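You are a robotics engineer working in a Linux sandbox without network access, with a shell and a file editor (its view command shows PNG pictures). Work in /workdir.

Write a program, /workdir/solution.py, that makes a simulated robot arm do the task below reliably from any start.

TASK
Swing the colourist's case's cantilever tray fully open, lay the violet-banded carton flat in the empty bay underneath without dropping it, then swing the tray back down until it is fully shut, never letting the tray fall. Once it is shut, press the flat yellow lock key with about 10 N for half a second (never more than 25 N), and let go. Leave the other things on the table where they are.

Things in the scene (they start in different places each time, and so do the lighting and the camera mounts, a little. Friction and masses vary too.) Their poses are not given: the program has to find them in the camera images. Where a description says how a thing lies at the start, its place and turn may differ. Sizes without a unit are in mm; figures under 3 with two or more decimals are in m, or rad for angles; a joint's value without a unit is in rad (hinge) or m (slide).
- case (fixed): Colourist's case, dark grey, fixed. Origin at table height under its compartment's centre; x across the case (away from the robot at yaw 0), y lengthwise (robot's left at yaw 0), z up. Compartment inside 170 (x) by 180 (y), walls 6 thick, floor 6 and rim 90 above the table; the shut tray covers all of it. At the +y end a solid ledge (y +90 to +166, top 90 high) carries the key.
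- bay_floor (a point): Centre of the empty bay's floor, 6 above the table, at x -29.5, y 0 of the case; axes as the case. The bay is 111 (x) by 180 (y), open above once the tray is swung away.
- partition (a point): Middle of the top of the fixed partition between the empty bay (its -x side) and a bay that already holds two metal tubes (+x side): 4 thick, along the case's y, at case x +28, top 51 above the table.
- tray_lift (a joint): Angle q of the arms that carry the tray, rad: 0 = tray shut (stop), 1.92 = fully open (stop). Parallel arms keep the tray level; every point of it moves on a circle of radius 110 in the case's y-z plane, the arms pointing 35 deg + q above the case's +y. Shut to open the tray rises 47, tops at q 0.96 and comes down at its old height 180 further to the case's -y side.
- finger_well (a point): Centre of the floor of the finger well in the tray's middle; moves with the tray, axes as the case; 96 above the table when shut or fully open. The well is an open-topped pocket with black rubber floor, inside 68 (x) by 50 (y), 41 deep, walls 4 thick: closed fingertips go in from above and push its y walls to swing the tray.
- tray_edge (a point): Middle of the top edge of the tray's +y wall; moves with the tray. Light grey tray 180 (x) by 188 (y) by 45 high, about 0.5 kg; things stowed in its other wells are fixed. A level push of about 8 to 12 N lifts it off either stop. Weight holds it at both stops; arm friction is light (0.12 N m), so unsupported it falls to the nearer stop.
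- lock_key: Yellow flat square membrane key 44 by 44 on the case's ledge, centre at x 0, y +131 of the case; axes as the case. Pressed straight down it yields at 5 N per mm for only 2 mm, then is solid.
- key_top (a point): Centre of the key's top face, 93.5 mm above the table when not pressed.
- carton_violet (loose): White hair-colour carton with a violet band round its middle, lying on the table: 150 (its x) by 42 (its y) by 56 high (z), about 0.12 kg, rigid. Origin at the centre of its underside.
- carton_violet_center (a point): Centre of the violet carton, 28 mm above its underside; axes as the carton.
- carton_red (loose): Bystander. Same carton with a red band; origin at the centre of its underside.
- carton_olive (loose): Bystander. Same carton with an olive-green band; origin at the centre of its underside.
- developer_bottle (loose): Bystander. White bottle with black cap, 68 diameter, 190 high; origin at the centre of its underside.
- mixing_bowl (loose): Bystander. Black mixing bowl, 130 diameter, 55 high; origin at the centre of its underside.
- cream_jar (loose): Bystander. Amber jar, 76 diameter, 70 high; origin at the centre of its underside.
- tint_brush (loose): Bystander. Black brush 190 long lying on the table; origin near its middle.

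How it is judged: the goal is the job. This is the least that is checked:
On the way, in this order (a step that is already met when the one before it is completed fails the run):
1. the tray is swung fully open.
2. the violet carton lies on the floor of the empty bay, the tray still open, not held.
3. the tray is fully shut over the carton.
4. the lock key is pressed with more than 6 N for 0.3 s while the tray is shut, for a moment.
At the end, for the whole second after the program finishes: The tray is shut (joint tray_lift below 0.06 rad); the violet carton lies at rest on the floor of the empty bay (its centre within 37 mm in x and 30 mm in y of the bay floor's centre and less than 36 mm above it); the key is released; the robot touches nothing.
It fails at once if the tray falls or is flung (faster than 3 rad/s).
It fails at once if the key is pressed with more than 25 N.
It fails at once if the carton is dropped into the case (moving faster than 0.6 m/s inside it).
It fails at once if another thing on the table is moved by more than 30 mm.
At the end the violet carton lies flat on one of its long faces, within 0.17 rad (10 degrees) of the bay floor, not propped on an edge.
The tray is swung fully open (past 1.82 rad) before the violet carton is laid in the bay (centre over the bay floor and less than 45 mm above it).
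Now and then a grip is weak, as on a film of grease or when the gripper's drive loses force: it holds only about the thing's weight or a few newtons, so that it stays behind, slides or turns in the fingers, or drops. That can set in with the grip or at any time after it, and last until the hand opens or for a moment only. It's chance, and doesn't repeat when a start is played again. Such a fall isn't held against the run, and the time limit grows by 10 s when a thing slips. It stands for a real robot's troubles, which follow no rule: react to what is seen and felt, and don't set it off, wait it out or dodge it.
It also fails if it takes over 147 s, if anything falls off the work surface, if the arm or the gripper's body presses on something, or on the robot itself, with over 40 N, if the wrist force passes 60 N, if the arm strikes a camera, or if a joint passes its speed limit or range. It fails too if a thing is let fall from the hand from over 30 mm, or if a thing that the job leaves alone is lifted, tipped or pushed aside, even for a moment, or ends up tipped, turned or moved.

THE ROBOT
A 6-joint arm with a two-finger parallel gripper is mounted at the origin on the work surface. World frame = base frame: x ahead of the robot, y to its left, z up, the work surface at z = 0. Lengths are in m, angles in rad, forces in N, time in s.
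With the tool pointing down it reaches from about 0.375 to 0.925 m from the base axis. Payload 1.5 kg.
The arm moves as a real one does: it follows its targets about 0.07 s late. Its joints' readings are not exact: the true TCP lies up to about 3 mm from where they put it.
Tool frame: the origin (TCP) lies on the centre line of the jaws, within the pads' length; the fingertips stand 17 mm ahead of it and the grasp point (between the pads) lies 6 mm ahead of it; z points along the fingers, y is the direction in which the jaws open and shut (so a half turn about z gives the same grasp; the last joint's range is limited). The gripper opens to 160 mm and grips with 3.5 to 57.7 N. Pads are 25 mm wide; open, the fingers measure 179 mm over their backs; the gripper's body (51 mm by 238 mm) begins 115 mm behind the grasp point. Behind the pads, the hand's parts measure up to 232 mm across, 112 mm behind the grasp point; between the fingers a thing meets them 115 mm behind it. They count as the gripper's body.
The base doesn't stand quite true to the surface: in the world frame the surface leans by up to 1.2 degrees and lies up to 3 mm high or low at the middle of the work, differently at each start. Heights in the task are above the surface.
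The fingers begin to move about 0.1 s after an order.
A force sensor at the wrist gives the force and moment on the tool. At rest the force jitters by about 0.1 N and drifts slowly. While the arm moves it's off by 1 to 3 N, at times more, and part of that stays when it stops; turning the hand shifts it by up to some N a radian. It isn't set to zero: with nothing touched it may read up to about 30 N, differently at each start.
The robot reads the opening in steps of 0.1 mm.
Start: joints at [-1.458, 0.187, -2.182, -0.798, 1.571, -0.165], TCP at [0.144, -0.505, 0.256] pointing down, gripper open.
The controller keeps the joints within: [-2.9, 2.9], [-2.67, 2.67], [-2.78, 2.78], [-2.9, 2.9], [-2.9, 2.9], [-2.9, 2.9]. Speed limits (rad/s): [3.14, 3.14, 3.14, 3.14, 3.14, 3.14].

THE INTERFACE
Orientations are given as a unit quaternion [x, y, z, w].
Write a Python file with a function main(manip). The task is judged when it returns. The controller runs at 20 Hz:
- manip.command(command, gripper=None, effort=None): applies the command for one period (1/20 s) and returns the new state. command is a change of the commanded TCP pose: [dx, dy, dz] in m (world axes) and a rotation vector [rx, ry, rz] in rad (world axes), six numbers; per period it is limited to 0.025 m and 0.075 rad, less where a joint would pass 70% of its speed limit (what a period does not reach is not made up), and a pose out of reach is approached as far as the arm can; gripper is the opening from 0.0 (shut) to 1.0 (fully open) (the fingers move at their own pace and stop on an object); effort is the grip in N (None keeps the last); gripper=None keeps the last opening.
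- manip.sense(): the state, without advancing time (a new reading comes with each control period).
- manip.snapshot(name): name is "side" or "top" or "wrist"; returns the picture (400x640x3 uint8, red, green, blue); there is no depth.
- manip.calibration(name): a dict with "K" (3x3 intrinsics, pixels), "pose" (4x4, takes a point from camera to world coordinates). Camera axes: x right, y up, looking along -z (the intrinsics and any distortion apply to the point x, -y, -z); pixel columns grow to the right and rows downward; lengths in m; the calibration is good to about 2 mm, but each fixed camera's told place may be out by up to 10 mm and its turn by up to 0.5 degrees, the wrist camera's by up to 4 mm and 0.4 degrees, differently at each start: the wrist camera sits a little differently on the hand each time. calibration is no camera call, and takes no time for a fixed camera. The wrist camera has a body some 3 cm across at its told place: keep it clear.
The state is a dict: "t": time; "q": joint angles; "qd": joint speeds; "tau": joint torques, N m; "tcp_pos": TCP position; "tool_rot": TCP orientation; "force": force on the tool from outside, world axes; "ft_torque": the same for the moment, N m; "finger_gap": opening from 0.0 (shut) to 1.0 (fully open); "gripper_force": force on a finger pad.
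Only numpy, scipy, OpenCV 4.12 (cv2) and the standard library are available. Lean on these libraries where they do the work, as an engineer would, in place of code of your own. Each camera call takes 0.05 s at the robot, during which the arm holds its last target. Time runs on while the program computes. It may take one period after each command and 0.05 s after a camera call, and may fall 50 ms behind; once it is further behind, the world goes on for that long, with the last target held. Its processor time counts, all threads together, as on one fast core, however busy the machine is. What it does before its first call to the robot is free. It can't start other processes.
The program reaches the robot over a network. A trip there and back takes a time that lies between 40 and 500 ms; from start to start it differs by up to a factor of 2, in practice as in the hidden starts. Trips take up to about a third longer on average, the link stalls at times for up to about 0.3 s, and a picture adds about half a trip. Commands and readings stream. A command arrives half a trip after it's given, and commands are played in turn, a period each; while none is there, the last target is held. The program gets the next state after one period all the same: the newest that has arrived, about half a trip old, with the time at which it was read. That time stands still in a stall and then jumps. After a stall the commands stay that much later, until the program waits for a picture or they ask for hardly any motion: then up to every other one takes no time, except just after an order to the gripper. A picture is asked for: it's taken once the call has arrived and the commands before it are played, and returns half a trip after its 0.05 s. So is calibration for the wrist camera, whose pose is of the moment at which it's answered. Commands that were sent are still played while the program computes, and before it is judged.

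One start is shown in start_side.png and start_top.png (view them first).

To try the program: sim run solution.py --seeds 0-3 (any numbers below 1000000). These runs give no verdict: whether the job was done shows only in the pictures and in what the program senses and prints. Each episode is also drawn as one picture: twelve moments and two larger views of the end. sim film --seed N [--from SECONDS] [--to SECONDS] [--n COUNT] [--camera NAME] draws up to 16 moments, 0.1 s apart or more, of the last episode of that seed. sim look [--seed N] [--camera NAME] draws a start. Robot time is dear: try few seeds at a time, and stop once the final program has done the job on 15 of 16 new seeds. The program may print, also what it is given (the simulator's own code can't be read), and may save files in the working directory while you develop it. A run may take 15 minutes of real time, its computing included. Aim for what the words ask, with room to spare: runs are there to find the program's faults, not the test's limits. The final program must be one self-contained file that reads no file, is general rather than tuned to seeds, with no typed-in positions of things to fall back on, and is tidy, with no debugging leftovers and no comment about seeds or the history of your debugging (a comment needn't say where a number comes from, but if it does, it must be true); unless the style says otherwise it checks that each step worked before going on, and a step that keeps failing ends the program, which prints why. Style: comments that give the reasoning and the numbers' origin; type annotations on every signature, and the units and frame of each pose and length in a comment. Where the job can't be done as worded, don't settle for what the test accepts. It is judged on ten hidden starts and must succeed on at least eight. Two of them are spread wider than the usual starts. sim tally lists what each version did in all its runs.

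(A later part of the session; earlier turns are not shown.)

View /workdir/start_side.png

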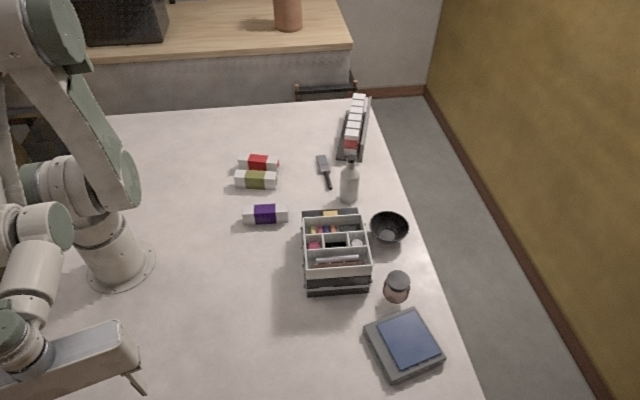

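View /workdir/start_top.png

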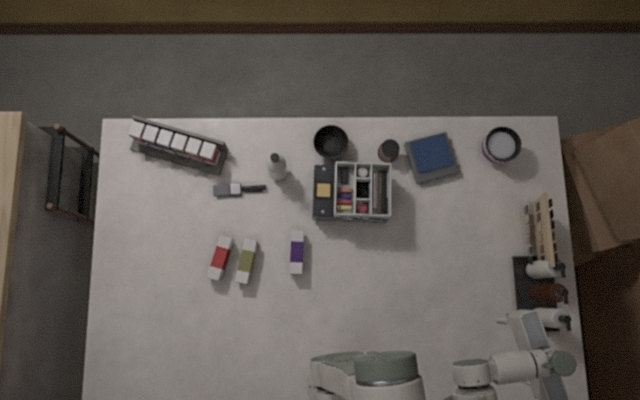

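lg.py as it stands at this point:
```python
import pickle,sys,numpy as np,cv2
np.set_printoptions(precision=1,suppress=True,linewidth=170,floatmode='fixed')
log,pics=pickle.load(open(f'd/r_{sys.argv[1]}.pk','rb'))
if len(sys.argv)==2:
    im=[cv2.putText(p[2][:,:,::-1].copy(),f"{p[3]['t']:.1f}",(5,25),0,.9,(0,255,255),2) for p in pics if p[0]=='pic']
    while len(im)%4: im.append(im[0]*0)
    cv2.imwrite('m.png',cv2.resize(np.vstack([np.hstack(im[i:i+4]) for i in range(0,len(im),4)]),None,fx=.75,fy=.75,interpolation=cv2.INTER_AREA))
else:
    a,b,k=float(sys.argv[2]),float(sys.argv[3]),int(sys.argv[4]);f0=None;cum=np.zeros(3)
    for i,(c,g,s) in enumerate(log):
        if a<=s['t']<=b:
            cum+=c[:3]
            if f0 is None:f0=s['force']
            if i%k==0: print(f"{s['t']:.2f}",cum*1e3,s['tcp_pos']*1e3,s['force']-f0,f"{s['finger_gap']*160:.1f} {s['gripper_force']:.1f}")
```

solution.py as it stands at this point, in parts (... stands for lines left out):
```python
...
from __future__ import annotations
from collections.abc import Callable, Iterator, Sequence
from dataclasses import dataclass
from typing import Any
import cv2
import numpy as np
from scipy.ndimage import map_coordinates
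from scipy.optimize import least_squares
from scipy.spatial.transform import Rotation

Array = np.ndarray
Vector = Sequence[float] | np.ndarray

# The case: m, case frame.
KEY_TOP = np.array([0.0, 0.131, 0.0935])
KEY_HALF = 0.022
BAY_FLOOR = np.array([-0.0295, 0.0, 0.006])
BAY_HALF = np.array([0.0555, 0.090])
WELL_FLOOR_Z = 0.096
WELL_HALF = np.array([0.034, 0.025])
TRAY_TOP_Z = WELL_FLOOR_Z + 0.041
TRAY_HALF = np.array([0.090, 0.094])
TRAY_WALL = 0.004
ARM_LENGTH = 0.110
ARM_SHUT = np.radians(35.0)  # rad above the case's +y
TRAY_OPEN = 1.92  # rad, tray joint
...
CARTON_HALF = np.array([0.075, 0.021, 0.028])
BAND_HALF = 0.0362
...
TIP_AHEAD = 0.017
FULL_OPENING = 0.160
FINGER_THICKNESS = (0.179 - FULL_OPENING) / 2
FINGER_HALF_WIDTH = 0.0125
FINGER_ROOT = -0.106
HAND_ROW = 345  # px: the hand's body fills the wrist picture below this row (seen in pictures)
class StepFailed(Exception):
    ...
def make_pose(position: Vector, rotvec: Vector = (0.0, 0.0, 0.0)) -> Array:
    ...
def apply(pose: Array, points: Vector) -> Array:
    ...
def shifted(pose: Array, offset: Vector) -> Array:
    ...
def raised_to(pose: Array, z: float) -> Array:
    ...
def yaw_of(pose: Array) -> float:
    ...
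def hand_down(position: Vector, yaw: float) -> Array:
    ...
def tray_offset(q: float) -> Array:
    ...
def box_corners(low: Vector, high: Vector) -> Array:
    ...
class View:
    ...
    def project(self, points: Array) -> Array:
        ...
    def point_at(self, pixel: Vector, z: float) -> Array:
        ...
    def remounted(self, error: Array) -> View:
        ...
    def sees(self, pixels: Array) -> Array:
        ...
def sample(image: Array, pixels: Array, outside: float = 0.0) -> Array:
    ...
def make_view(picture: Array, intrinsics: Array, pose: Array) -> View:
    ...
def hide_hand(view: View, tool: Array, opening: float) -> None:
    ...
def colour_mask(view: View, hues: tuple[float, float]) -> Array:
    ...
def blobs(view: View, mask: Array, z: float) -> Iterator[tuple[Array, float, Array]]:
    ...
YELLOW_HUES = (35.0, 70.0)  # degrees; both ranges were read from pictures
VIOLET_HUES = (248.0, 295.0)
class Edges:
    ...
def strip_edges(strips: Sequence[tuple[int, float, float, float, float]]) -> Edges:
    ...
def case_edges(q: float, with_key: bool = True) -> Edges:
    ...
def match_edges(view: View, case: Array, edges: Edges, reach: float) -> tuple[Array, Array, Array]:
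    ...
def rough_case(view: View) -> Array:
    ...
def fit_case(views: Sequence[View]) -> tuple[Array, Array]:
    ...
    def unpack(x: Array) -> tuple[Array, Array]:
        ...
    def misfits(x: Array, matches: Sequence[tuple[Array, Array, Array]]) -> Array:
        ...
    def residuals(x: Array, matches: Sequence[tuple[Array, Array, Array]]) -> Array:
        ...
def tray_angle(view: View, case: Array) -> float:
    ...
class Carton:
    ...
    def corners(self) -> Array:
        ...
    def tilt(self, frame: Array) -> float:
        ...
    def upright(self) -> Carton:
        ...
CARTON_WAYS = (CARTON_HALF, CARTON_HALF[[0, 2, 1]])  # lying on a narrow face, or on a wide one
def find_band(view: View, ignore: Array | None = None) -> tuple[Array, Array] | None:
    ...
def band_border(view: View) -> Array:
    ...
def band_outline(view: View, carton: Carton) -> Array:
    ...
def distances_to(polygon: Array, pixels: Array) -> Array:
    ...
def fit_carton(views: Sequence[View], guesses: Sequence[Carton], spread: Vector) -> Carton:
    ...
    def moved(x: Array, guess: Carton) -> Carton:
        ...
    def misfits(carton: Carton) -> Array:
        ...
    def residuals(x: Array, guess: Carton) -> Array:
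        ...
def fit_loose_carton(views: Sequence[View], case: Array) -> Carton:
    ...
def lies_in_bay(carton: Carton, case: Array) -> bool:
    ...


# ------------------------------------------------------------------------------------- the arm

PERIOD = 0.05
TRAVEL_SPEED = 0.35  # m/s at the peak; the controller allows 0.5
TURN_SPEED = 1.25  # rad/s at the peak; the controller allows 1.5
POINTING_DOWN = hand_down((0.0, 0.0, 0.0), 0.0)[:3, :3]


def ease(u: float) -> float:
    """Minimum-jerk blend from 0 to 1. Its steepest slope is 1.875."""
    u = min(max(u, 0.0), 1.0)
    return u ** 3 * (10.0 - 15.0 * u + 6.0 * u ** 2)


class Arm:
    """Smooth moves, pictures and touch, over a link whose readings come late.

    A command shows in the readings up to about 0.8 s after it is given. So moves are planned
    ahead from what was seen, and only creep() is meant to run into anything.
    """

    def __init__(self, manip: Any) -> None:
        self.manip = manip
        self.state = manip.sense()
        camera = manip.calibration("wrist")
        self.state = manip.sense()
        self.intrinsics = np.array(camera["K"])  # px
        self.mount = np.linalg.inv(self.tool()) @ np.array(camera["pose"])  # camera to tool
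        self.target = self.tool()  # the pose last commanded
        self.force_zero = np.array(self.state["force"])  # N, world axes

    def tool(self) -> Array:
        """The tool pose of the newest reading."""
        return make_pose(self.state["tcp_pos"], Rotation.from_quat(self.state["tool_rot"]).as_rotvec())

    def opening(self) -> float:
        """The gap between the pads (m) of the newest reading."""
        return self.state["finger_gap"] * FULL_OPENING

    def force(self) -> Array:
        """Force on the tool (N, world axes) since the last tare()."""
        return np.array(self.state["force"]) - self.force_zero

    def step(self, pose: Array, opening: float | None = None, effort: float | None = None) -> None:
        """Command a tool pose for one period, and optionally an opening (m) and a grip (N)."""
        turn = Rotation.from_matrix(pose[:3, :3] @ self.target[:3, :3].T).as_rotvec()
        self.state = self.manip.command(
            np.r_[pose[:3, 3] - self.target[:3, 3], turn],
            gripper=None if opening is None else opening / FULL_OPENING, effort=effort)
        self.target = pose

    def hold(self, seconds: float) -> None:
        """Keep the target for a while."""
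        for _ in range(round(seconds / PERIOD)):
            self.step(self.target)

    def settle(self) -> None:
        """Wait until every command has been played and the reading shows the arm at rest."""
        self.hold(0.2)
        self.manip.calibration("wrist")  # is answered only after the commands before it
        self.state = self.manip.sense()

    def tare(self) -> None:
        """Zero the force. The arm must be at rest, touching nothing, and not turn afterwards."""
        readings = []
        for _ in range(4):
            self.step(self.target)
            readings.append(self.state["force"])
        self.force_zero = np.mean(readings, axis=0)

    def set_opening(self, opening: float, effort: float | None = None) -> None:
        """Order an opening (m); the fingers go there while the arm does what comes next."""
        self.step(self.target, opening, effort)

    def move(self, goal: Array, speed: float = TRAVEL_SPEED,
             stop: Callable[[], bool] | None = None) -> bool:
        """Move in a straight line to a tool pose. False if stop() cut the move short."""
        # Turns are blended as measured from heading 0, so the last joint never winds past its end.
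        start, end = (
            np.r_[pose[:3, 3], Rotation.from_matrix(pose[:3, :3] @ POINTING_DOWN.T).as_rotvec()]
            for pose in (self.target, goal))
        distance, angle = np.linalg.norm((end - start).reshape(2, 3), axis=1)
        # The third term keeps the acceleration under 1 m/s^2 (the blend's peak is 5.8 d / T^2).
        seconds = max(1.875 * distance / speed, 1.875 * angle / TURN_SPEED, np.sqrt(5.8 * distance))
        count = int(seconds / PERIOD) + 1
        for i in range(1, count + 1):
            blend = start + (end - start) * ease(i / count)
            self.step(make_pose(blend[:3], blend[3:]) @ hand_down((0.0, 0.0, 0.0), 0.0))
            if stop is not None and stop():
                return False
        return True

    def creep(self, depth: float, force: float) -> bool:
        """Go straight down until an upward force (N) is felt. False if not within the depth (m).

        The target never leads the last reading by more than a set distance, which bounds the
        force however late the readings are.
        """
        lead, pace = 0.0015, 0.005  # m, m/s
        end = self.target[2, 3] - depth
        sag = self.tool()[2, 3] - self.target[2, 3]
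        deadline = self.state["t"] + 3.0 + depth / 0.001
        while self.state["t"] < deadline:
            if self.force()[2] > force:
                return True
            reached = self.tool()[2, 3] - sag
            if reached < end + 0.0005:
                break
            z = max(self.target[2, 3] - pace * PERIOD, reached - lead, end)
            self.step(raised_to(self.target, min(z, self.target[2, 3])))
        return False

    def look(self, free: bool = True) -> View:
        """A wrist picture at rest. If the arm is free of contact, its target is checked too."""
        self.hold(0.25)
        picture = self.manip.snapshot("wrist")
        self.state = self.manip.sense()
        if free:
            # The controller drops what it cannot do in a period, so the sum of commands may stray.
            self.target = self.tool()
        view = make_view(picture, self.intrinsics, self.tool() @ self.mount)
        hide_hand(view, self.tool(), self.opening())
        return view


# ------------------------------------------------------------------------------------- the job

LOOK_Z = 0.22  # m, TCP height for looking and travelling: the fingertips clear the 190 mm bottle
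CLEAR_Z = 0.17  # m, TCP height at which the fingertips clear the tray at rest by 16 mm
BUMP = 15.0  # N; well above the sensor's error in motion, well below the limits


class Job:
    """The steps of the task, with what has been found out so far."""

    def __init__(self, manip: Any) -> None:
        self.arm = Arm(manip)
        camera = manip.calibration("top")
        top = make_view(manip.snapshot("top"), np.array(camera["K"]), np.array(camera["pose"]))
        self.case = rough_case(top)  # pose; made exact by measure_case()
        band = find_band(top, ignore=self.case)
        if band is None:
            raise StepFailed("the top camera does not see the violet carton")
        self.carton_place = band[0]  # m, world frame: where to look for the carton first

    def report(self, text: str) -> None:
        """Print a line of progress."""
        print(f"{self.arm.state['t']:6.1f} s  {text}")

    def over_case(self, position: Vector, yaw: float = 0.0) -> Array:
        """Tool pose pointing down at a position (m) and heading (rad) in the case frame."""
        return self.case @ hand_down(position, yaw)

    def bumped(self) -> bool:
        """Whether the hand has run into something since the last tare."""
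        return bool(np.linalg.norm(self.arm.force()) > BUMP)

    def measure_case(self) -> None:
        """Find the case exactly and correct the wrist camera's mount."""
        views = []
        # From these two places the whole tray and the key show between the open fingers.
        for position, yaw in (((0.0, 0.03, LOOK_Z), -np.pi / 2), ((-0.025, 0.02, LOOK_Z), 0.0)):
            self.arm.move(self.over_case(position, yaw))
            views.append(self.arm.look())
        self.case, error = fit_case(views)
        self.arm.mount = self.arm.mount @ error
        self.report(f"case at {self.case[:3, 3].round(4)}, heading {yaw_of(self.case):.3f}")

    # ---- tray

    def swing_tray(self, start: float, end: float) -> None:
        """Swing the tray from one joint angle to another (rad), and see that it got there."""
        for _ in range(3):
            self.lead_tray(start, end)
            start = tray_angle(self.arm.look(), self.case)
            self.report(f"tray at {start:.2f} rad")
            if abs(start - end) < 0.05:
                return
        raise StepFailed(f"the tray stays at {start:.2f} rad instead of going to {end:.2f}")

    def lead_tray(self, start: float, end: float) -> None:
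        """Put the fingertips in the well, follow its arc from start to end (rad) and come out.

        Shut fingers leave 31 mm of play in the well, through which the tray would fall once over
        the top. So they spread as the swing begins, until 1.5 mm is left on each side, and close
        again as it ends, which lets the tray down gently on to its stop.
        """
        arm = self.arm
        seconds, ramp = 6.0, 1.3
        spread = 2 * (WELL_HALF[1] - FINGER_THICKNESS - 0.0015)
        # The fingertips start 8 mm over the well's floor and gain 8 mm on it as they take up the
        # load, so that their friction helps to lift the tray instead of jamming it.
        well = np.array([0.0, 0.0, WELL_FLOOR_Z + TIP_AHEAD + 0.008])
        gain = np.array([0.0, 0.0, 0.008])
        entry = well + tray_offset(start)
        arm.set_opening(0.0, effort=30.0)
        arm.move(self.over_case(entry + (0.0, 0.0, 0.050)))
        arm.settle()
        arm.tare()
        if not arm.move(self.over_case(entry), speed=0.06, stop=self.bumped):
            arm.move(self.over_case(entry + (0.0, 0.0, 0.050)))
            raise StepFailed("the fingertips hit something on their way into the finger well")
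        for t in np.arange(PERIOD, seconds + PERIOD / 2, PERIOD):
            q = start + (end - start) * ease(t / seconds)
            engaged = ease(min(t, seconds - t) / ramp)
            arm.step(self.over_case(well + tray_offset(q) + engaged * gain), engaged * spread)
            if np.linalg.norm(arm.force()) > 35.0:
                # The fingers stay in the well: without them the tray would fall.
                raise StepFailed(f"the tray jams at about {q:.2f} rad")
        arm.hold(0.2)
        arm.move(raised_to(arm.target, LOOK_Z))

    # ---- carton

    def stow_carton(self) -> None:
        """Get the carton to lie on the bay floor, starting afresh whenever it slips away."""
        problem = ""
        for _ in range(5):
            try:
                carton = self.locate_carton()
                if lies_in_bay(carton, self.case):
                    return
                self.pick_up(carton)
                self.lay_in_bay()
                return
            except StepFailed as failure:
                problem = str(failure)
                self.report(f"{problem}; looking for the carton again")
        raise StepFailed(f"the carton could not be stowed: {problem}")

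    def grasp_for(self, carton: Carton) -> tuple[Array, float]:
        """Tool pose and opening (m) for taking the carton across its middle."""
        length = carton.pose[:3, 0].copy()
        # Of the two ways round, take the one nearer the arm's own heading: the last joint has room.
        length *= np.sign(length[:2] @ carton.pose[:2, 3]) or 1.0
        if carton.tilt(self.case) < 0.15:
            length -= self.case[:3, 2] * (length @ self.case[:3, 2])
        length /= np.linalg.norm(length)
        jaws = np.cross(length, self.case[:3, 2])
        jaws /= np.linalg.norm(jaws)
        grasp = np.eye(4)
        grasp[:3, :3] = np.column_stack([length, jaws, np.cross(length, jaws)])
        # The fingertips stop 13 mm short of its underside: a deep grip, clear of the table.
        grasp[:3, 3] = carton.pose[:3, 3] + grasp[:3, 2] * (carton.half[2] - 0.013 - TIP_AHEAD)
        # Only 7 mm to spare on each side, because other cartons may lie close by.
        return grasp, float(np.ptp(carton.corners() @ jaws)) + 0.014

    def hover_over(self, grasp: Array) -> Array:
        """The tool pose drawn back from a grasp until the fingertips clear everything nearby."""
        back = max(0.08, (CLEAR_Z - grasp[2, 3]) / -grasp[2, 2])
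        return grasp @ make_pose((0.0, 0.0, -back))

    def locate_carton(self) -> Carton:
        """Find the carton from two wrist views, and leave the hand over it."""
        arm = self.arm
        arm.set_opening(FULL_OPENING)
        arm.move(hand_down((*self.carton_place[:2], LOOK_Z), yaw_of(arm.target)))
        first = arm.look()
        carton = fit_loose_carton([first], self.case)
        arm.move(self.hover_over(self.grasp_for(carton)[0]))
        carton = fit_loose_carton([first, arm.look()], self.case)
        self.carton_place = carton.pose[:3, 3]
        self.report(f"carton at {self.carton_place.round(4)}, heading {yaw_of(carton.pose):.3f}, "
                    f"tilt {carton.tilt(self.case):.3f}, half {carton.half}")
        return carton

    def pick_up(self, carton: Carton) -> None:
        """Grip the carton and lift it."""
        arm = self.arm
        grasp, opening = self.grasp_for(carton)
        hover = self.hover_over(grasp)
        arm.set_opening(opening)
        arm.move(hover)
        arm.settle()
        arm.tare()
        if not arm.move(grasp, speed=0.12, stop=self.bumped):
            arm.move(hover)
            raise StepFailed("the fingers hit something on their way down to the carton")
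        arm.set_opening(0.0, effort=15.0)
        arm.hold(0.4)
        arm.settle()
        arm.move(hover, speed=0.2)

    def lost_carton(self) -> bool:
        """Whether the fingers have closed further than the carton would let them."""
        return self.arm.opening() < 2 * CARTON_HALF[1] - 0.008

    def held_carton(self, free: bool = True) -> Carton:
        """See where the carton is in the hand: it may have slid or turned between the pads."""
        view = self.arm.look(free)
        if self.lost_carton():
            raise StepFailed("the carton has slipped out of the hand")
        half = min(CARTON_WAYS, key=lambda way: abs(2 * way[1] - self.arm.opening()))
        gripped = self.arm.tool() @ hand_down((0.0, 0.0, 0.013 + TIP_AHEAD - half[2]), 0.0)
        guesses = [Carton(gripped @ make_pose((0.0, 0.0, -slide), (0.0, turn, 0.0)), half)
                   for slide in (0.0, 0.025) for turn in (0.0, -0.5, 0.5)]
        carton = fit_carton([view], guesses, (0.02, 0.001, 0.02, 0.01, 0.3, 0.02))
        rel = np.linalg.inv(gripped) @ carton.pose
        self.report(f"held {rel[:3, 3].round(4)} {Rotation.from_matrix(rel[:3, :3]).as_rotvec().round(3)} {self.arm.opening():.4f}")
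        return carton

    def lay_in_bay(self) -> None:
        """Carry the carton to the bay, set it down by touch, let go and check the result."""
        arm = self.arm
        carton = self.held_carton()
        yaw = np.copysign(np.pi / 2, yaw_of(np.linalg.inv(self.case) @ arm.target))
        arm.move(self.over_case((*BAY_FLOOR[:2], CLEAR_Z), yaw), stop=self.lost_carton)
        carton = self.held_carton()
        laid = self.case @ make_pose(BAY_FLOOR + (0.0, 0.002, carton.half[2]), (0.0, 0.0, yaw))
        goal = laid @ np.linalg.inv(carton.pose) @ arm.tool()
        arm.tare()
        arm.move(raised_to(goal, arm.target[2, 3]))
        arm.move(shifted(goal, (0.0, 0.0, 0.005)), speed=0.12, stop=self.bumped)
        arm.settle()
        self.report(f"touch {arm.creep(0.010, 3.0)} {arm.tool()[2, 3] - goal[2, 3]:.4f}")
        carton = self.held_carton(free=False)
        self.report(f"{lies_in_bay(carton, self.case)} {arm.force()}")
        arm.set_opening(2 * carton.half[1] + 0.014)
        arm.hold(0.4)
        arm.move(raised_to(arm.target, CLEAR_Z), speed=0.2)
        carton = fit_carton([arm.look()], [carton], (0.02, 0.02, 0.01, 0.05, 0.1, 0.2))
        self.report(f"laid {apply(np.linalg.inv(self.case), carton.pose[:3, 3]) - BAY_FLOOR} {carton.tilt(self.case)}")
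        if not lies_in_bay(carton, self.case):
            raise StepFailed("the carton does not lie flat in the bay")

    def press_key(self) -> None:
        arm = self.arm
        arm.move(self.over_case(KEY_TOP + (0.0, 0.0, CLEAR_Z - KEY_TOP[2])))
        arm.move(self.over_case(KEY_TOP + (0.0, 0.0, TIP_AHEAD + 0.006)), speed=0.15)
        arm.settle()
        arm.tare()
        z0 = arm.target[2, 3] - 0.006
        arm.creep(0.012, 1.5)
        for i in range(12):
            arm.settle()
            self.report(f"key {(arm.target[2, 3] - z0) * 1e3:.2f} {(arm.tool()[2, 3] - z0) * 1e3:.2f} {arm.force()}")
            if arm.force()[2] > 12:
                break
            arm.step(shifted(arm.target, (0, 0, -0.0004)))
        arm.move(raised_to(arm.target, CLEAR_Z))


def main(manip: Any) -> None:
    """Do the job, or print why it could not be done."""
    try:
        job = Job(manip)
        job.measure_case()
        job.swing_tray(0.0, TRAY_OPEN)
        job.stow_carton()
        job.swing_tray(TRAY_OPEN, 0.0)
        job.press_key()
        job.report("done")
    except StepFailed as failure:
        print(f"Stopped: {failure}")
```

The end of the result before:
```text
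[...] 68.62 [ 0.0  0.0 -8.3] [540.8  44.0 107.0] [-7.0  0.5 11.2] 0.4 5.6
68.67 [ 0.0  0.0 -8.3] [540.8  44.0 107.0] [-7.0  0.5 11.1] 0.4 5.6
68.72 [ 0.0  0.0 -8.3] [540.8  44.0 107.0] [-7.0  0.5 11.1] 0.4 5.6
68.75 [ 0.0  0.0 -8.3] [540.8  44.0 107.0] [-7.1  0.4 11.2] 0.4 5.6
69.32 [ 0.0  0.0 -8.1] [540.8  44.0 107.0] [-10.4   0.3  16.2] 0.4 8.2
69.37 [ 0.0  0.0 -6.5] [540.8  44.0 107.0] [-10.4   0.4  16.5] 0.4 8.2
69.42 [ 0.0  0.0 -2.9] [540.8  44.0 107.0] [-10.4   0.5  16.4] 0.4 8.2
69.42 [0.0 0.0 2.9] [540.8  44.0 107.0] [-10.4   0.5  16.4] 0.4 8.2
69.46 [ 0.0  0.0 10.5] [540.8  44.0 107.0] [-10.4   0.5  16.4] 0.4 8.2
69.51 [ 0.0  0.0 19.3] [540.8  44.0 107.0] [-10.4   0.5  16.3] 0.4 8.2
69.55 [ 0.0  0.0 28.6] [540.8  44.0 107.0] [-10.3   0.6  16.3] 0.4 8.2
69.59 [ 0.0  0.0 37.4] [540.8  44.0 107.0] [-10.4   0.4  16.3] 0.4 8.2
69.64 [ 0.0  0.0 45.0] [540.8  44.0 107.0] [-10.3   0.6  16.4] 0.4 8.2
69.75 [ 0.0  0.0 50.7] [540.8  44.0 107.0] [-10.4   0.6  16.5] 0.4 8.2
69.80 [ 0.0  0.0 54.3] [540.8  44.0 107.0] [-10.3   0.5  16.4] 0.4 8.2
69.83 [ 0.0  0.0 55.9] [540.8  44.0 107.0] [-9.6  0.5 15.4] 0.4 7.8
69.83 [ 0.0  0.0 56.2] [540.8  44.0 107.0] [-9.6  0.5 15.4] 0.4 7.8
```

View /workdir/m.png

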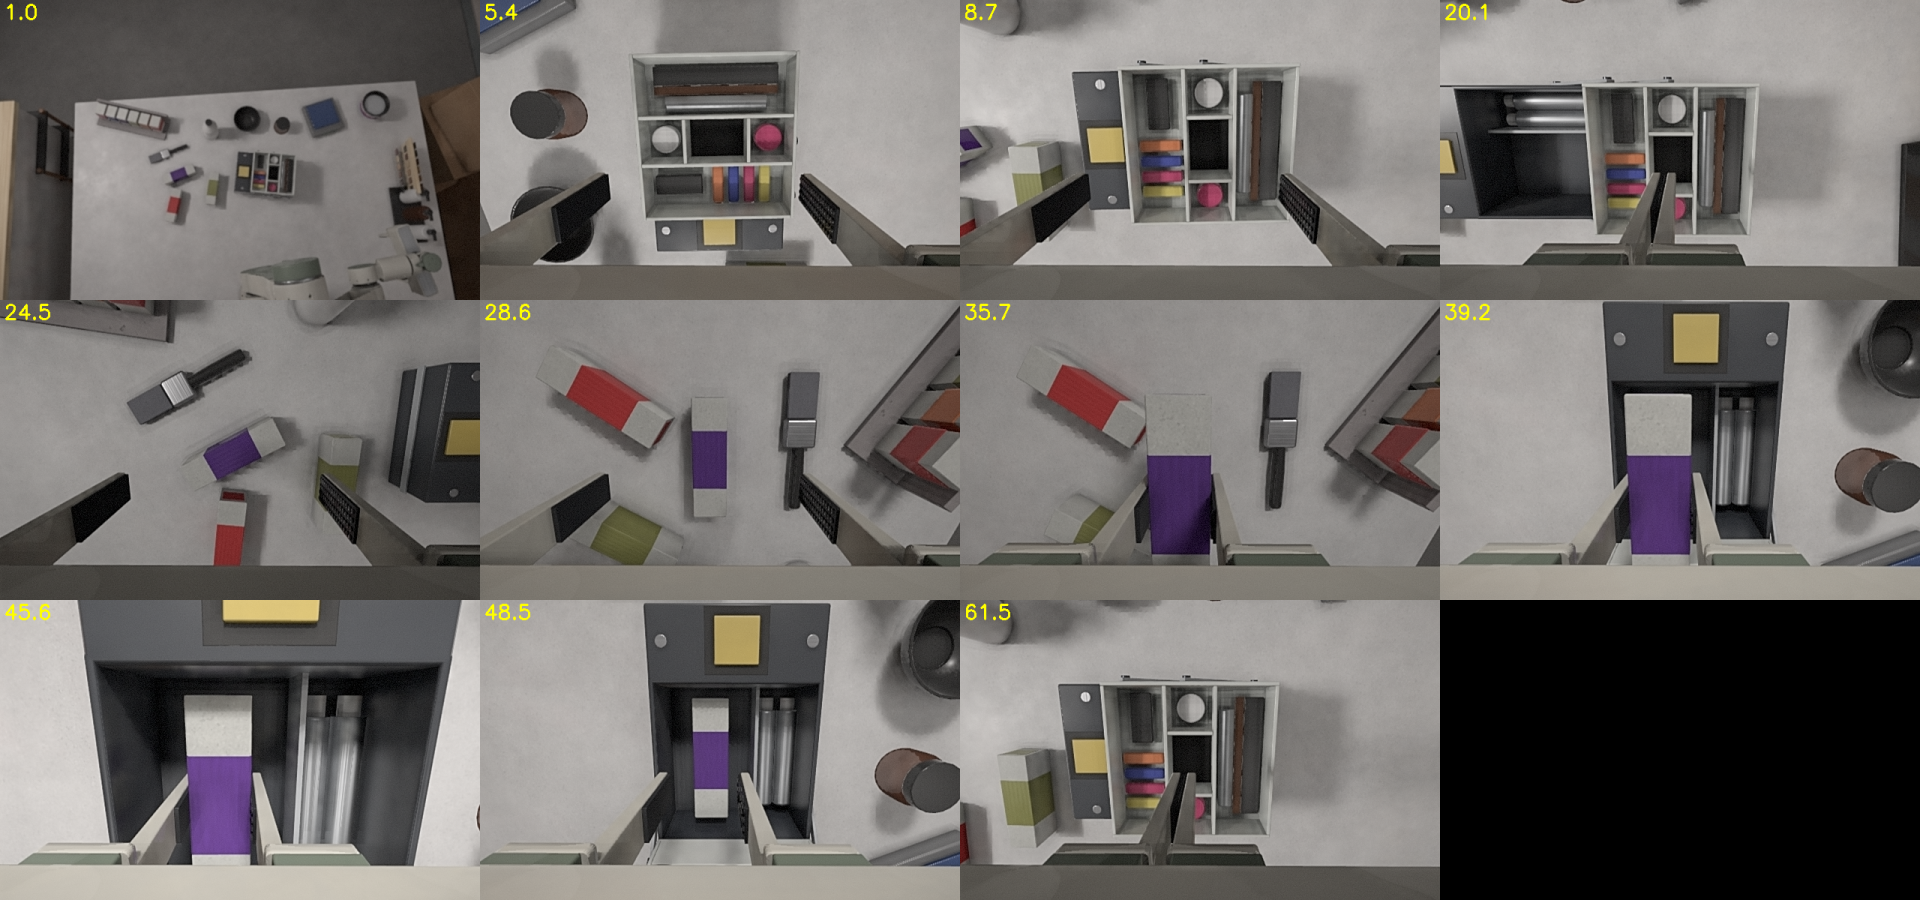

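```bash
cd /workdir; python3 lg.py 475 30 35 2 | cut -c1-90; python3 - <<'E'
s=open('solution.py').read()
a=s.index('    def creep(');b=s.index('    def look(')
s=s[:a]+'''    def creep(self, depth: float, force: float) -> bool:
        """Go straight down until an upward force (N) is felt. False if not within the depth (m).

        The target never leads the newest reading by more than 1.2 mm. However late the readings
        are, that bounds the overshoot on something solid to 1.2 mm * ARM_STIFFNESS = 17 N.
        """
        lead, pace = 0.0012, 0.006  # m, m/s
        end = self.target[2, 3] - depth
        sag = self.tool()[2, 3] - self.target[2, 3]
        deadline = self.state["t"] + 3.0 + depth / 0.001
        while self.force()[2] < force:
            reached = self.tool()[2, 3] - sag
            if reached < end + 0.0005 or self.state["t"] > deadline:
                return False
            z = max(self.target[2, 3] - pace * PERIOD, reached - lead, end)
            self.step(raised_to(self.target, min(z, self.target[2, 3])))
        return True

'''+s[b:]
s=s.replace('''POINTING_DOWN = hand''','''ARM_STIFFNESS = 14e3  # N/m, measured by pressing down on the case
POINTING_DOWN = hand''')
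s=s.replace('''            gripper=None if opening is None else opening / FULL_OPENING, effort=effort)
        self.target = pose
''','''            gripper=None if opening is None else opening / FULL_OPENING, effort=effort)
        self.target = pose
        self.pushes.append((self.state["t"], self.force()[2]))
''')
s=s.replace('''  # N, world axes

    def tool''','''  # N, world axes
        self.pushes: list[tuple[float, float]] = []  # time (s) and upward force (N) since tare()

    def tool''')
s=s.replace('''        self.force_zero = np.mean(readings, axis=0)
''','''        self.force_zero = np.mean(readings, axis=0)
        self.pushes.clear()
''')
s=s.replace("KEY_HALF = 0.022\n","KEY_HALF = 0.022\nKEY_STIFFNESS = 5e3  # N/m\n")
a=s.index('        # The fingertips start 8 mm');b=s.index('        entry = well')
s=s[:a]+'''        well = np.array([0.0, 0.0, WELL_FLOOR_Z + TIP_AHEAD + 0.007])  # fingertips 7 mm over its floor
'''+s[b:]
a=s.index('            engaged = ease');b=s.index('            if np.linalg.norm(arm.force()) > 35')
s=s[:a]+'''            # The fingers slide 17 mm up the well's wall on the way, mostly while the tray rises.
            # Their friction then carries the tray; the other way it would wedge it on its arms.
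            climb = 0.012 * ease(2 * t / seconds) + 0.005 * t / seconds
            arm.step(self.over_case(well + tray_offset(q) + (0.0, 0.0, climb)),
                     opening=spread * ease(min(t, seconds - t) / ramp))
'''+s[b:]
s=s.replace('''where to look for the carton first
''','''where to look for the carton first
        self.gripping = False  # whether the fingers are ordered shut on the carton
''')
s=s.replace('''BUMP = 15.0''','''CARRY_Z = 0.135  # m, height of the carried carton's lowest corner: some 40 mm over the key
TIP_SHORT = 0.013  # m that the fingertips stop short of the carton's underside: deep, yet clear
JAW_SPARE = 0.0055  # m left beside each pad; other cartons were seen as near as about 20 mm
GRIP = 12.0  # N; ample for 1.2 N of weight, yet the carton slides before the wrist is overloaded
BUMP = 15.0''')
a=s.index('    # ---- carton');b=s.index('def main(')
s=s[:a]+'''    # ---- carton

    def stow_carton(self) -> None:
        """Get the carton to lie on the bay floor, starting afresh whenever it slips away."""
        for _ in range(6):
            try:
                if not self.holding():
                    carton = self.locate_carton()
                    if not lies_in_bay(carton, self.case):
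                        self.pick_up(carton)
                if self.gripping:
                    self.lay_in_bay()
                self.report("the carton lies flat in the bay")
                return
            except StepFailed as failure:
                self.report(f"{failure}; trying again")
                self.arm.move(raised_to(self.arm.target, max(self.arm.target[2, 3], LOOK_Z)))
        raise StepFailed("six tries did not get the carton into the bay")

    def holding(self) -> bool:
        """Whether the carton keeps the gripping fingers apart."""
        return self.gripping and self.arm.opening() > 2 * CARTON_HALF[1] - 0.006

    def let_go(self, opening: float) -> None:
        """Open the fingers to a gap (m)."""
        self.gripping = False
        self.arm.set_opening(opening)

    def search_carton(self) -> View:
        """A wrist view from nearly straight above the carton, wherever it is."""
        arm = self.arm
        self.let_go(FULL_OPENING)
        yaw = yaw_of(arm.target)
        camera = hand_down((0.0, 0.0, 0.0), yaw) @ arm.mount
        # If it is not where it was last seen or felt, look along the way it was to be carried.
        places = [self.carton_place] + [apply(self.case, (-0.05, y, 0.0)) for y in (0.05, 0.35)]
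        for _ in range(5):
            if not places:
                break
            place = places.pop(0)
            arm.move(hand_down((*(place - camera[:3, 3] / 2)[:2], LOOK_Z), yaw))
            view = arm.look()
            band = find_band(view)
            if band is not None:
                if np.linalg.norm((band[0] - place)[:2]) < 0.05:
                    return view
                places.insert(0, band[0])
        raise StepFailed("the violet carton is not to be seen")

    def locate_carton(self) -> Carton:
        """Find the carton from two wrist views, and leave the hand over it."""
        first = self.search_carton()
        self.arm.move(self.grasp_for(fit_loose_carton([first], self.case))[1])
        carton = fit_loose_carton([first, self.arm.look()], self.case)
        self.carton_place = carton.pose[:3, 3]
        self.report(f"carton at {self.carton_place.round(3)}, tilted {carton.tilt(self.case):.2f} rad")
        return carton

    def grasp_for(self, carton: Carton) -> tuple[Array, Array, float]:
        """Tool poses at and over a grasp across the carton's middle, and the opening (m) for it."""
        up, length = self.case[:3, 2], carton.pose[:3, 0].copy()
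        # Of the two ways round, take the one nearer the arm's own heading: the last joint has room.
        length *= np.copysign(1.0, length[:2] @ carton.pose[:2, 3])
        if carton.tilt(self.case) < 0.1:  # no more than the fit's own error: it lies flat
            length -= up * (length @ up)
        length /= np.linalg.norm(length)
        jaws = np.cross(length, up) / np.linalg.norm(np.cross(length, up))
        grasp = np.eye(4)
        grasp[:3, :3] = np.column_stack([length, jaws, np.cross(length, jaws)])
        grasp[:3, 3] = carton.pose[:3, 3] + grasp[:3, 2] * (carton.half[2] - TIP_SHORT - TIP_AHEAD)
        # High enough for the fingertips to clear the carton, and later for it to clear the case.
        lift = max(0.09, self.case[2, 3] + CARRY_Z - carton.corners()[:, 2].min())
        width = 2 * carton.half[1:] @ np.abs(jaws @ carton.pose[:3, 1:3])
        return grasp, shifted(grasp, (0.0, 0.0, lift)), float(width) + 2 * JAW_SPARE

    def pick_up(self, carton: Carton) -> None:
        """Grip the carton and lift it. A grip that gives way is undone, not carried on with."""
        arm = self.arm
        grasp, hover, opening = self.grasp_for(carton)
        self.let_go(opening)
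        arm.move(hover)
        arm.settle()
        arm.tare()
        if not arm.move(grasp, speed=0.12, stop=self.bumped):
            raise StepFailed("the fingers hit something on their way down to the carton")
        arm.set_opening(0.0, effort=GRIP)
        arm.hold(0.2)
        arm.settle()
        if min(abs(arm.opening() - 2 * way[1]) for way in CARTON_WAYS) > 0.005:
            self.let_go(opening)
            arm.hold(0.4)
            raise StepFailed(f"the fingers stopped at {arm.opening():.3f} m, not on the carton")
        self.gripping = True
        arm.move(hover, speed=0.2)
        held = self.held_carton()
        slide = np.linalg.norm(held.pose[:3, 3] - self.gripped(held.half).pose[:3, 3])
        turn = held.tilt(self.gripped(held.half).pose)
        if (slide > 0.010 or turn > 0.25) and carton.tilt(self.case) < 0.1:
            underside = carton.pose[:3, 3] - carton.half[2] * self.case[:3, 2]
            self.set_down(held, shifted(grasp, underside - grasp[:3, 3]))
            raise StepFailed(f"the carton slid {slide:.3f} m and turned {turn:.2f} rad in the hand")

    def gripped(self, half: Array) -> Carton:
        """Where a carton with these half sizes (m) is if it has not moved in the hand."""
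        centre = hand_down((0.0, 0.0, TIP_SHORT + TIP_AHEAD - half[2]), 0.0)  # tool frame
        return Carton(self.arm.tool() @ centre, half)

    def held_carton(self, free: bool = True) -> Carton:
        """See where the carton is in the hand: it may have slid or turned between the pads."""
        view = self.arm.look(free)
        if not self.holding():
            raise StepFailed("the carton has slipped out of the hand")
        gripped = self.gripped(min(CARTON_WAYS, key=lambda way: abs(2 * way[1] - self.arm.opening())))
        guesses = [Carton(gripped.pose @ make_pose((0.0, 0.0, -slide), (0.0, turn, 0.0)), gripped.half)
                   for slide in (0.0, 0.025) for turn in (0.0, -0.5, 0.5)]
        try:
            # The pads leave it free to move only in their own plane.
            return fit_carton([view], guesses, (0.02, 0.001, 0.02, 0.01, 0.3, 0.02))
        except StepFailed as failure:
            self.report(f"{failure}; going by touch")
            return gripped

    def lay_in_bay(self) -> None:
        """Carry the carton to the bay, set it down and see that it lies flat."""
        arm = self.arm
        yaw = np.copysign(np.pi / 2, yaw_of(np.linalg.inv(self.case) @ arm.target))
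        # The open tray overhangs the bay's -y end by 4 mm, so the free middle is 2 mm to +y.
        spot = self.over_case(BAY_FLOOR + (0.0, 0.002, 0.0), yaw)
        arm.move(raised_to(spot, arm.target[2, 3]), stop=lambda: not self.holding())
        self.carton_place = arm.tool()[:3, 3]
        carton = self.set_down(self.held_carton(), spot)
        arm.move(raised_to(arm.target, CLEAR_Z), speed=0.2)
        guesses = [Carton(carton.pose, way) for way in CARTON_WAYS]
        if not lies_in_bay(fit_carton([arm.look()], guesses, (0.02, 0.02, 0.01, 0.05, 0.1, 0.2)),
                           self.case):
            raise StepFailed("the carton does not lie flat in the bay")

    def set_down(self, carton: Carton, spot: Array) -> Carton:
        """Lower the held carton on to a surface by touch, let go, and return it as last seen.

        The spot is a pose on the surface, turned as the tool is to be. A carton that has turned
        in the hand lands on one end, and the surface turns it back as the hand goes on down.
        """
        arm = self.arm

        def landing(held: Carton) -> Array:
            """The tool pose at which the carton's centre is where it would be lying on the spot."""
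            centre = apply(np.linalg.inv(arm.tool()), held.pose[:3, 3])
            return spot @ make_pose(-centre - (0.0, 0.0, held.half[2]))

        goal = landing(carton)
        arm.tare()
        arm.move(raised_to(goal, arm.target[2, 3]))
        # Should the carton fall out, the fingers would shut and be driven into its top before the
        # readings told. So they creep past the height of that top; below it, it cannot get out.
        brink = spot[2, 3] + 2 * carton.half[2] + TIP_AHEAD
        arrived = arm.move(raised_to(goal, max(brink, goal[2, 3]) + 0.004), speed=0.15,
                           stop=lambda: self.bumped() or not self.holding())
        arm.settle()
        if not self.holding():
            raise StepFailed("the carton has slipped out of the hand")
        if not arrived or self.bumped():
            raise StepFailed("the carton hit something on its way down")
        arm.creep(0.008, 3.0)
        goal = landing(self.held_carton(free=False))
        if arm.target[2, 3] > goal[2, 3] + 0.004:
            arm.move(raised_to(arm.target, goal[2, 3] + 0.004), speed=0.08, stop=self.bumped)
            arm.settle()
        if arm.creep(0.010, 2.5):
            arm.step(raised_to(arm.target, arm.tool()[2, 3]))  # take back the target's lead
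        carton = self.held_carton(free=False)
        # The picture decides, since a weak grip may slide down the carton without a force to feel.
        gap = np.min((spot[:3, 3] - carton.corners()) @ spot[:3, 2])
        if gap > 0.010:
            raise StepFailed(f"the carton is still {gap:.3f} m above where it should lie")
        self.let_go(2 * (carton.half[1] + JAW_SPARE))
        arm.hold(0.4)
        return carton

    # ---- key

    def press_key(self) -> None:
        """Press the key with 10 N for half a second, and see in the readings that it was so."""
        arm = self.arm
        above = self.over_case(KEY_TOP + (0.0, 0.0, TIP_AHEAD + 0.005))
        arm.set_opening(0.0)
        arm.move(raised_to(above, CLEAR_Z))
        arm.move(above, speed=0.12)
        arm.settle()
        for _ in range(3):
            arm.tare()
            if arm.creep(0.013, 1.5):
                self.load_key()
            arm.move(above)
            arm.settle()
            firm = [(t, force) for t, force in arm.pushes if 8.0 < force < 13.0]
            if firm and firm[-1][0] - firm[0][0] > 0.4:
                times, forces = zip(*firm)
                self.report(f"key pressed with {np.median(forces):.1f} N "
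                            f"for {times[-1] - times[0]:.2f} s")
                arm.move(raised_to(above, LOOK_Z))
                return
        raise StepFailed("the key could not be pressed with about 10 N")

    def load_key(self) -> None:
        """From a light touch, bring the force on the key to 10 N and keep it for half a second."""
        arm = self.arm
        # Key and arm yield in series up to 10 N, where the key turns solid; hence aim just short.
        aim, compliance = 9.7, 1.0 / KEY_STIFFNESS + 1.0 / ARM_STIFFNESS
        for _ in range(4):
            arm.settle()
            missing = aim - arm.force()[2]
            depth = missing * compliance if missing > 0.0 else missing / ARM_STIFFNESS
            arm.move(shifted(arm.target, (0.0, 0.0, -depth)))
            arm.hold(0.55)
            # On a slow link the readings have not caught up yet; stay until they confirm the force.
            for _ in range(12):
                if abs(arm.force()[2] - 10.0) < 1.5:
                    return
                arm.hold(PERIOD)


'''+s[b:]
open('solution.py','w').write(s)
E
cat >> wrap.py <<'E'
_hc=Job.held_carton
def _held(self,free=True):
    c=_hc(self,free); rel=np.linalg.inv(self.gripped(c.half).pose)@c.pose
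    self.report(f"   held {(rel[:3,3]*1e3).round(1)} pitch {Rotation.from_matrix(rel[:3,:3]).as_rotvec()[1]:.2f} gap {self.arm.opening()*1e3:.1f} pad {self.arm.state['gripper_force']:.1f}"); return c
Job.held_carton=_held
_lb=lies_in_bay
def lies_in_bay(c,case):
    o=apply(np.linalg.inv(case),c.pose[:3,3])-BAY_FLOOR
    if np.abs(o[:2]).max()<.12: print('          bay offset',(o*1e3).round(1),'tilt',round(c.tilt(case),3),c.half)
    return _lb(c,case)
E
cat solution.py wrap.py > dev.py; sim run dev.py --seeds 3-6
```

```text
30.07 [ 0.0  0.0 -0.1] [556.6 343.6 169.6] [ 0.1 -0.0 -0.1] 57.8 0.0
30.18 [ 0.0  0.0 -1.0] [556.6 343.6 169.7] [0.1 0.3 0.1] 56.8 0.0
30.27 [ 0.0  0.0 -3.0] [556.6 343.6 169.6] [-0.0  0.1  0.0] 56.7 0.0
30.37 [ 0.0  0.1 -6.5] [556.6 343.6 169.7] [0.0 0.3 0.0] 56.7 0.0
30.42 [  0.1   0.1 -11.8] [556.6 343.6 169.7] [ 0.1  0.3 -0.0] 56.7 0.0
30.50 [  0.1   0.2 -18.7] [556.6 343.6 169.7] [ 0.1  0.1 -0.0] 56.7 0.0
30.58 [  0.2   0.3 -27.1] [556.6 343.6 169.7] [0.2 0.2 0.1] 56.7 0.0
30.63 [  0.3   0.4 -37.0] [556.7 343.7 169.8] [-0.3  0.2 -0.1] 56.7 0.0
30.82 [  0.3   0.6 -47.9] [557.6 344.1 168.6] [-0.0  0.0  0.6] 56.7 0.0
30.97 [  0.4   0.7 -59.4] [557.0 343.9 162.4] [-0.0  0.0  0.7] 56.7 0.0
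31.08 [  0.5   0.8 -71.3] [555.9 343.3 159.4] [-0.1  0.0 -0.8] 56.7 0.0
31.18 [  0.6   1.0 -83.1] [557.1 343.8 160.5] [-0.4 -0.4  0.2] 56.7 0.0
31.28 [  0.6   1.1 -94.4] [558.4 344.5 156.7] [0.6 0.2 0.8] 56.7 0.0
31.32 [   0.7    1.2 -104.8] [558.0 344.2 152.7] [ 0.6 -0.7  0.6] 56.7 0.0
31.43 [   0.8    1.3 -114.0] [556.8 343.8 142.3] [-0.1 -0.2  0.4] 56.7 0.0
31.57 [   0.8    1.4 -121.7] [557.2 343.9 127.0] [-0.0 -0.5 -0.2] 56.7 0.0
31.62 [   0.9    1.5 -127.8] [557.3 344.0 121.5] [ 0.3 -0.3  0.2] 56.7 0.0
31.73 [   0.9    1.5 -132.2] [557.4 344.0 109.8] [-0.0  0.1  0.5] 56.7 0.0
31.84 [   0.9    1.6 -134.9] [557.4 344.2  95.9] [ 0.1  0.1 -0.3] 56.7 0.0
31.96 [   0.9    1.6 -136.3] [557.4 344.5  82.2] [ 0.1  0.6 -0.7] 56.7 0.0
32.08 [   0.9    1.6 -136.7] [556.8 344.5  68.3] [ 0.1 -0.1 -0.6] 56.7 0.0
32.13 [   0.9    1.6 -136.7] [556.5 344.5  63.1] [-0.3  0.1 -0.5] 56.7 0.0
32.23 [   0.9    1.6 -136.7] [556.8 344.8  55.0] [ 0.0  0.3 -0.2] 56.7 0.0
32.36 [   0.9    1.6 -136.7] [557.3 345.1  45.5] [0.3 0.6 0.1] 56.7 0.0
32.48 [   0.9    1.6 -136.7] [557.5 345.2  39.4] [-0.0  0.3 -0.1] 56.7 0.0
32.56 [   0.9    1.6 -136.7] [557.6 345.3  36.5] [ 0.0  0.1 -0.3] 56.7 0.0
32.66 [   0.9    1.6 -136.7] [557.7 345.3  34.5] [ 0.2  0.1 -0.1] 56.7 0.0
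32.78 [   0.9    1.6 -136.7] [557.8 345.4  33.6] [ 0.2  0.2 -0.0] 56.7 0.0
33.48 [   0.9    1.6 -136.2] [557.7 345.4  33.5] [-2.3 -0.9  3.9] 42.0 15.0
33.57 [   0.9    1.6 -132.8] [557.7 345.4  33.5] [-2.8 -1.1  4.5] 42.0 15.0
33.72 [   0.9    1.5 -125.2] [557.7 345.4  33.5] [-3.2 -1.3  5.6] 42.0 15.0
33.79 [   0.8    1.3 -113.0] [557.7 345.4  33.5] [-3.2 -1.3  5.8] 42.0 15.0
33.89 [  0.7   1.1 -96.9] [557.7 345.4  33.5] [-3.2 -1.5  5.8] 42.0 15.0
34.01 [  0.5   0.9 -78.2] [557.7 345.4  33.5] [-2.7 -1.0  4.9] 42.0 15.0
34.12 [  0.4   0.7 -58.5] [556.7 344.8  34.5] [-0.2  0.1 -2.5] 42.0 15.0
34.17 [  0.3   0.5 -39.8] [556.4 344.8  36.8] [ 0.0  0.3 -2.6] 42.0 15.0
34.27 [  0.2   0.3 -23.7] [556.8 344.9  47.0] [ 1.2  0.1 -2.5] 42.0 15.0
34.38 [  0.1   0.1 -11.5] [557.1 345.1  64.6] [-0.3  0.5 -2.0] 42.0 15.0
34.45 [ 0.0  0.0 -3.9] [557.1 345.1  76.4] [ 0.3 -0.0 -2.1] 42.0 15.0
34.55 [ 0.0  0.0 -0.6] [556.9 345.1  95.9] [-0.5  1.3 -2.0] 42.0 15.0
34.71 [0.0 0.0 0.0] [555.9 344.6 126.7] [-0.2 -0.2 -2.1] 42.0 15.0
34.77 [0.0 0.0 0.0] [556.6 344.9 138.9] [-0.5 -1.3 -0.1] 42.0 15.0
34.89 [0.0 0.0 0.0] [556.6 344.5 144.0] [ 0.7  0.4 -2.9] 42.0 15.0
seed 3: ran (91.26 s, 1.02 s of it while the program computed)
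  peaks (forces smoothed over 0.04 s; joint_speed as a share of its limit): {'wrist_N': 12.63, 'joint_speed': 0.4}
  printed:
       8.8 s  case at [ 0.4748 -0.0876 -0.003 ], heading -0.102
      20.5 s  tray at 1.92 rad
      28.6 s  carton at [0.407 0.407 0.028], tilted 0.04 rad
      35.5 s     held [-1.7 -0.3 -2.9] pitch -0.01 gap 42.0 pad 12.0
      39.4 s     held [-1.6 -0.3 -2.7] pitch -0.01 gap 42.0 pad 12.0
      47.3 s     held [-1.6 -0.3 -2.7] pitch -0.01 gap 42.0 pad 12.0
      53.4 s     held [-1.8 -0.3 -3. ] pitch -0.00 gap 42.0 pad 12.0
              bay offset [ 1.3  1.8 29.6] tilt 0.03 [0.075 0.021 0.028]
      56.3 s  the carton lies flat in the bay
      69.4 s  tray at 0.00 rad
      88.5 s  key pressed with 11.0 N for 0.45 s
      89.3 s  done
    tag 5848
seed 4: ran (89.8 s, 1.12 s of it while the program computed)
  peaks (forces smoothed over 0.04 s; joint_speed as a share of its limit): {'wrist_N': 14.52, 'joint_speed': 0.4}
  printed:
       8.7 s  case at [ 0.5594 -0.1417  0.0014], heading -0.153
      20.1 s  tray at 1.93 rad
      27.8 s  carton at [0.538 0.281 0.031], tilted 0.02 rad
      34.7 s     held [-1.3 -0.4 -4.9] pitch -0.00 gap 42.0 pad 12.0
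      38.1 s     held [-0.8 -0.3 -4.3] pitch -0.01 gap 42.0 pad 12.0
      45.0 s     held [-1.9 -0.2 -5.7] pitch 0.01 gap 42.0 pad 12.0
      52.4 s     held [-0.7 -0.6 -3.9] pitch -0.01 gap 42.0 pad 12.0
              bay offset [ 0.6  0.2 25.7] tilt 0.008 [0.075 0.021 0.028]
      55.1 s  the carton lies flat in the bay
      67.9 s  tray at 0.01 rad
      87.2 s  key pressed with 12.1 N for 5.97 s
      88.0 s  done
    tag 14606
seed 5: ran (74.15 s, 1.17 s of it while the program computed)
  peaks (forces smoothed over 0.04 s; joint_speed as a share of its limit): {'wrist_N': 16.82, 'joint_speed': 0.4}
  printed:
       8.7 s  case at [ 0.516  -0.0064 -0.0026], heading -0.079
      19.9 s  tray at 1.93 rad
      27.3 s  carton at [0.433 0.396 0.035], tilted 0.08 rad
      33.6 s     held [-1.8  0.1 -5.2] pitch -0.04 gap 42.0 pad 12.0
      36.6 s     held [-2.3  0.5 -5.9] pitch -0.03 gap 42.0 pad 12.0
      43.5 s     held [-1.   0.1 -3.9] pitch -0.06 gap 42.0 pad 12.0
      48.3 s     held [-1.   0.2 -4. ] pitch -0.05 gap 42.0 pad 12.0
              bay offset [ 2.6  2.  30. ] tilt 0.037 [0.075 0.021 0.028]
      51.0 s  the carton lies flat in the bay
      63.9 s  tray at 0.00 rad
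      71.6 s  key pressed with 10.4 N for 0.57 s
      72.4 s  done
    tag 2966
seed 6: ran (82.23 s, 0.81 s of it while the program computed)
  peaks (forces smoothed over 0.04 s; joint_speed as a share of its limit): {'wrist_N': 13.08, 'joint_speed': 0.4}
  printed:
       9.5 s  case at [ 0.6493 -0.0128  0.0039], heading -0.044
      21.1 s  tray at 1.92 rad
      29.0 s  carton at [0.527 0.277 0.036], tilted 0.03 rad
      35.7 s     held [-0.5 -0.3 -1.7] pitch 0.00 gap 42.0 pad 12.0
      38.4 s     held [ 0.5 -0.6 -0.4] pitch -0.01 gap 42.0 pad 12.0
      46.0 s     held [-1.8  0.1 -3.4] pitch 0.03 gap 42.0 pad 12.0
      53.5 s     held [-0.6 -0.3 -0.8] pitch 0.01 gap 42.0 pad 12.0
              bay offset [ 0.4 -0.2 27.4] tilt 0.02 [0.075 0.021 0.028]
      56.2 s  the carton lies flat in the bay
      69.3 s  tray at 0.03 rad
      79.6 s  key pressed with 10.7 N for 0.52 s
      80.4 s  done
    tag 6786
seed 3 drawn, picture: /workdir/pics/film_8_3.png
seed 4 drawn, picture: /workdir/pics/film_8_4.png
seed 5 drawn, picture: /workdir/pics/film_8_5.png
seed 6 drawn, picture: /workdir/pics/film_8_6.png
4 run
```

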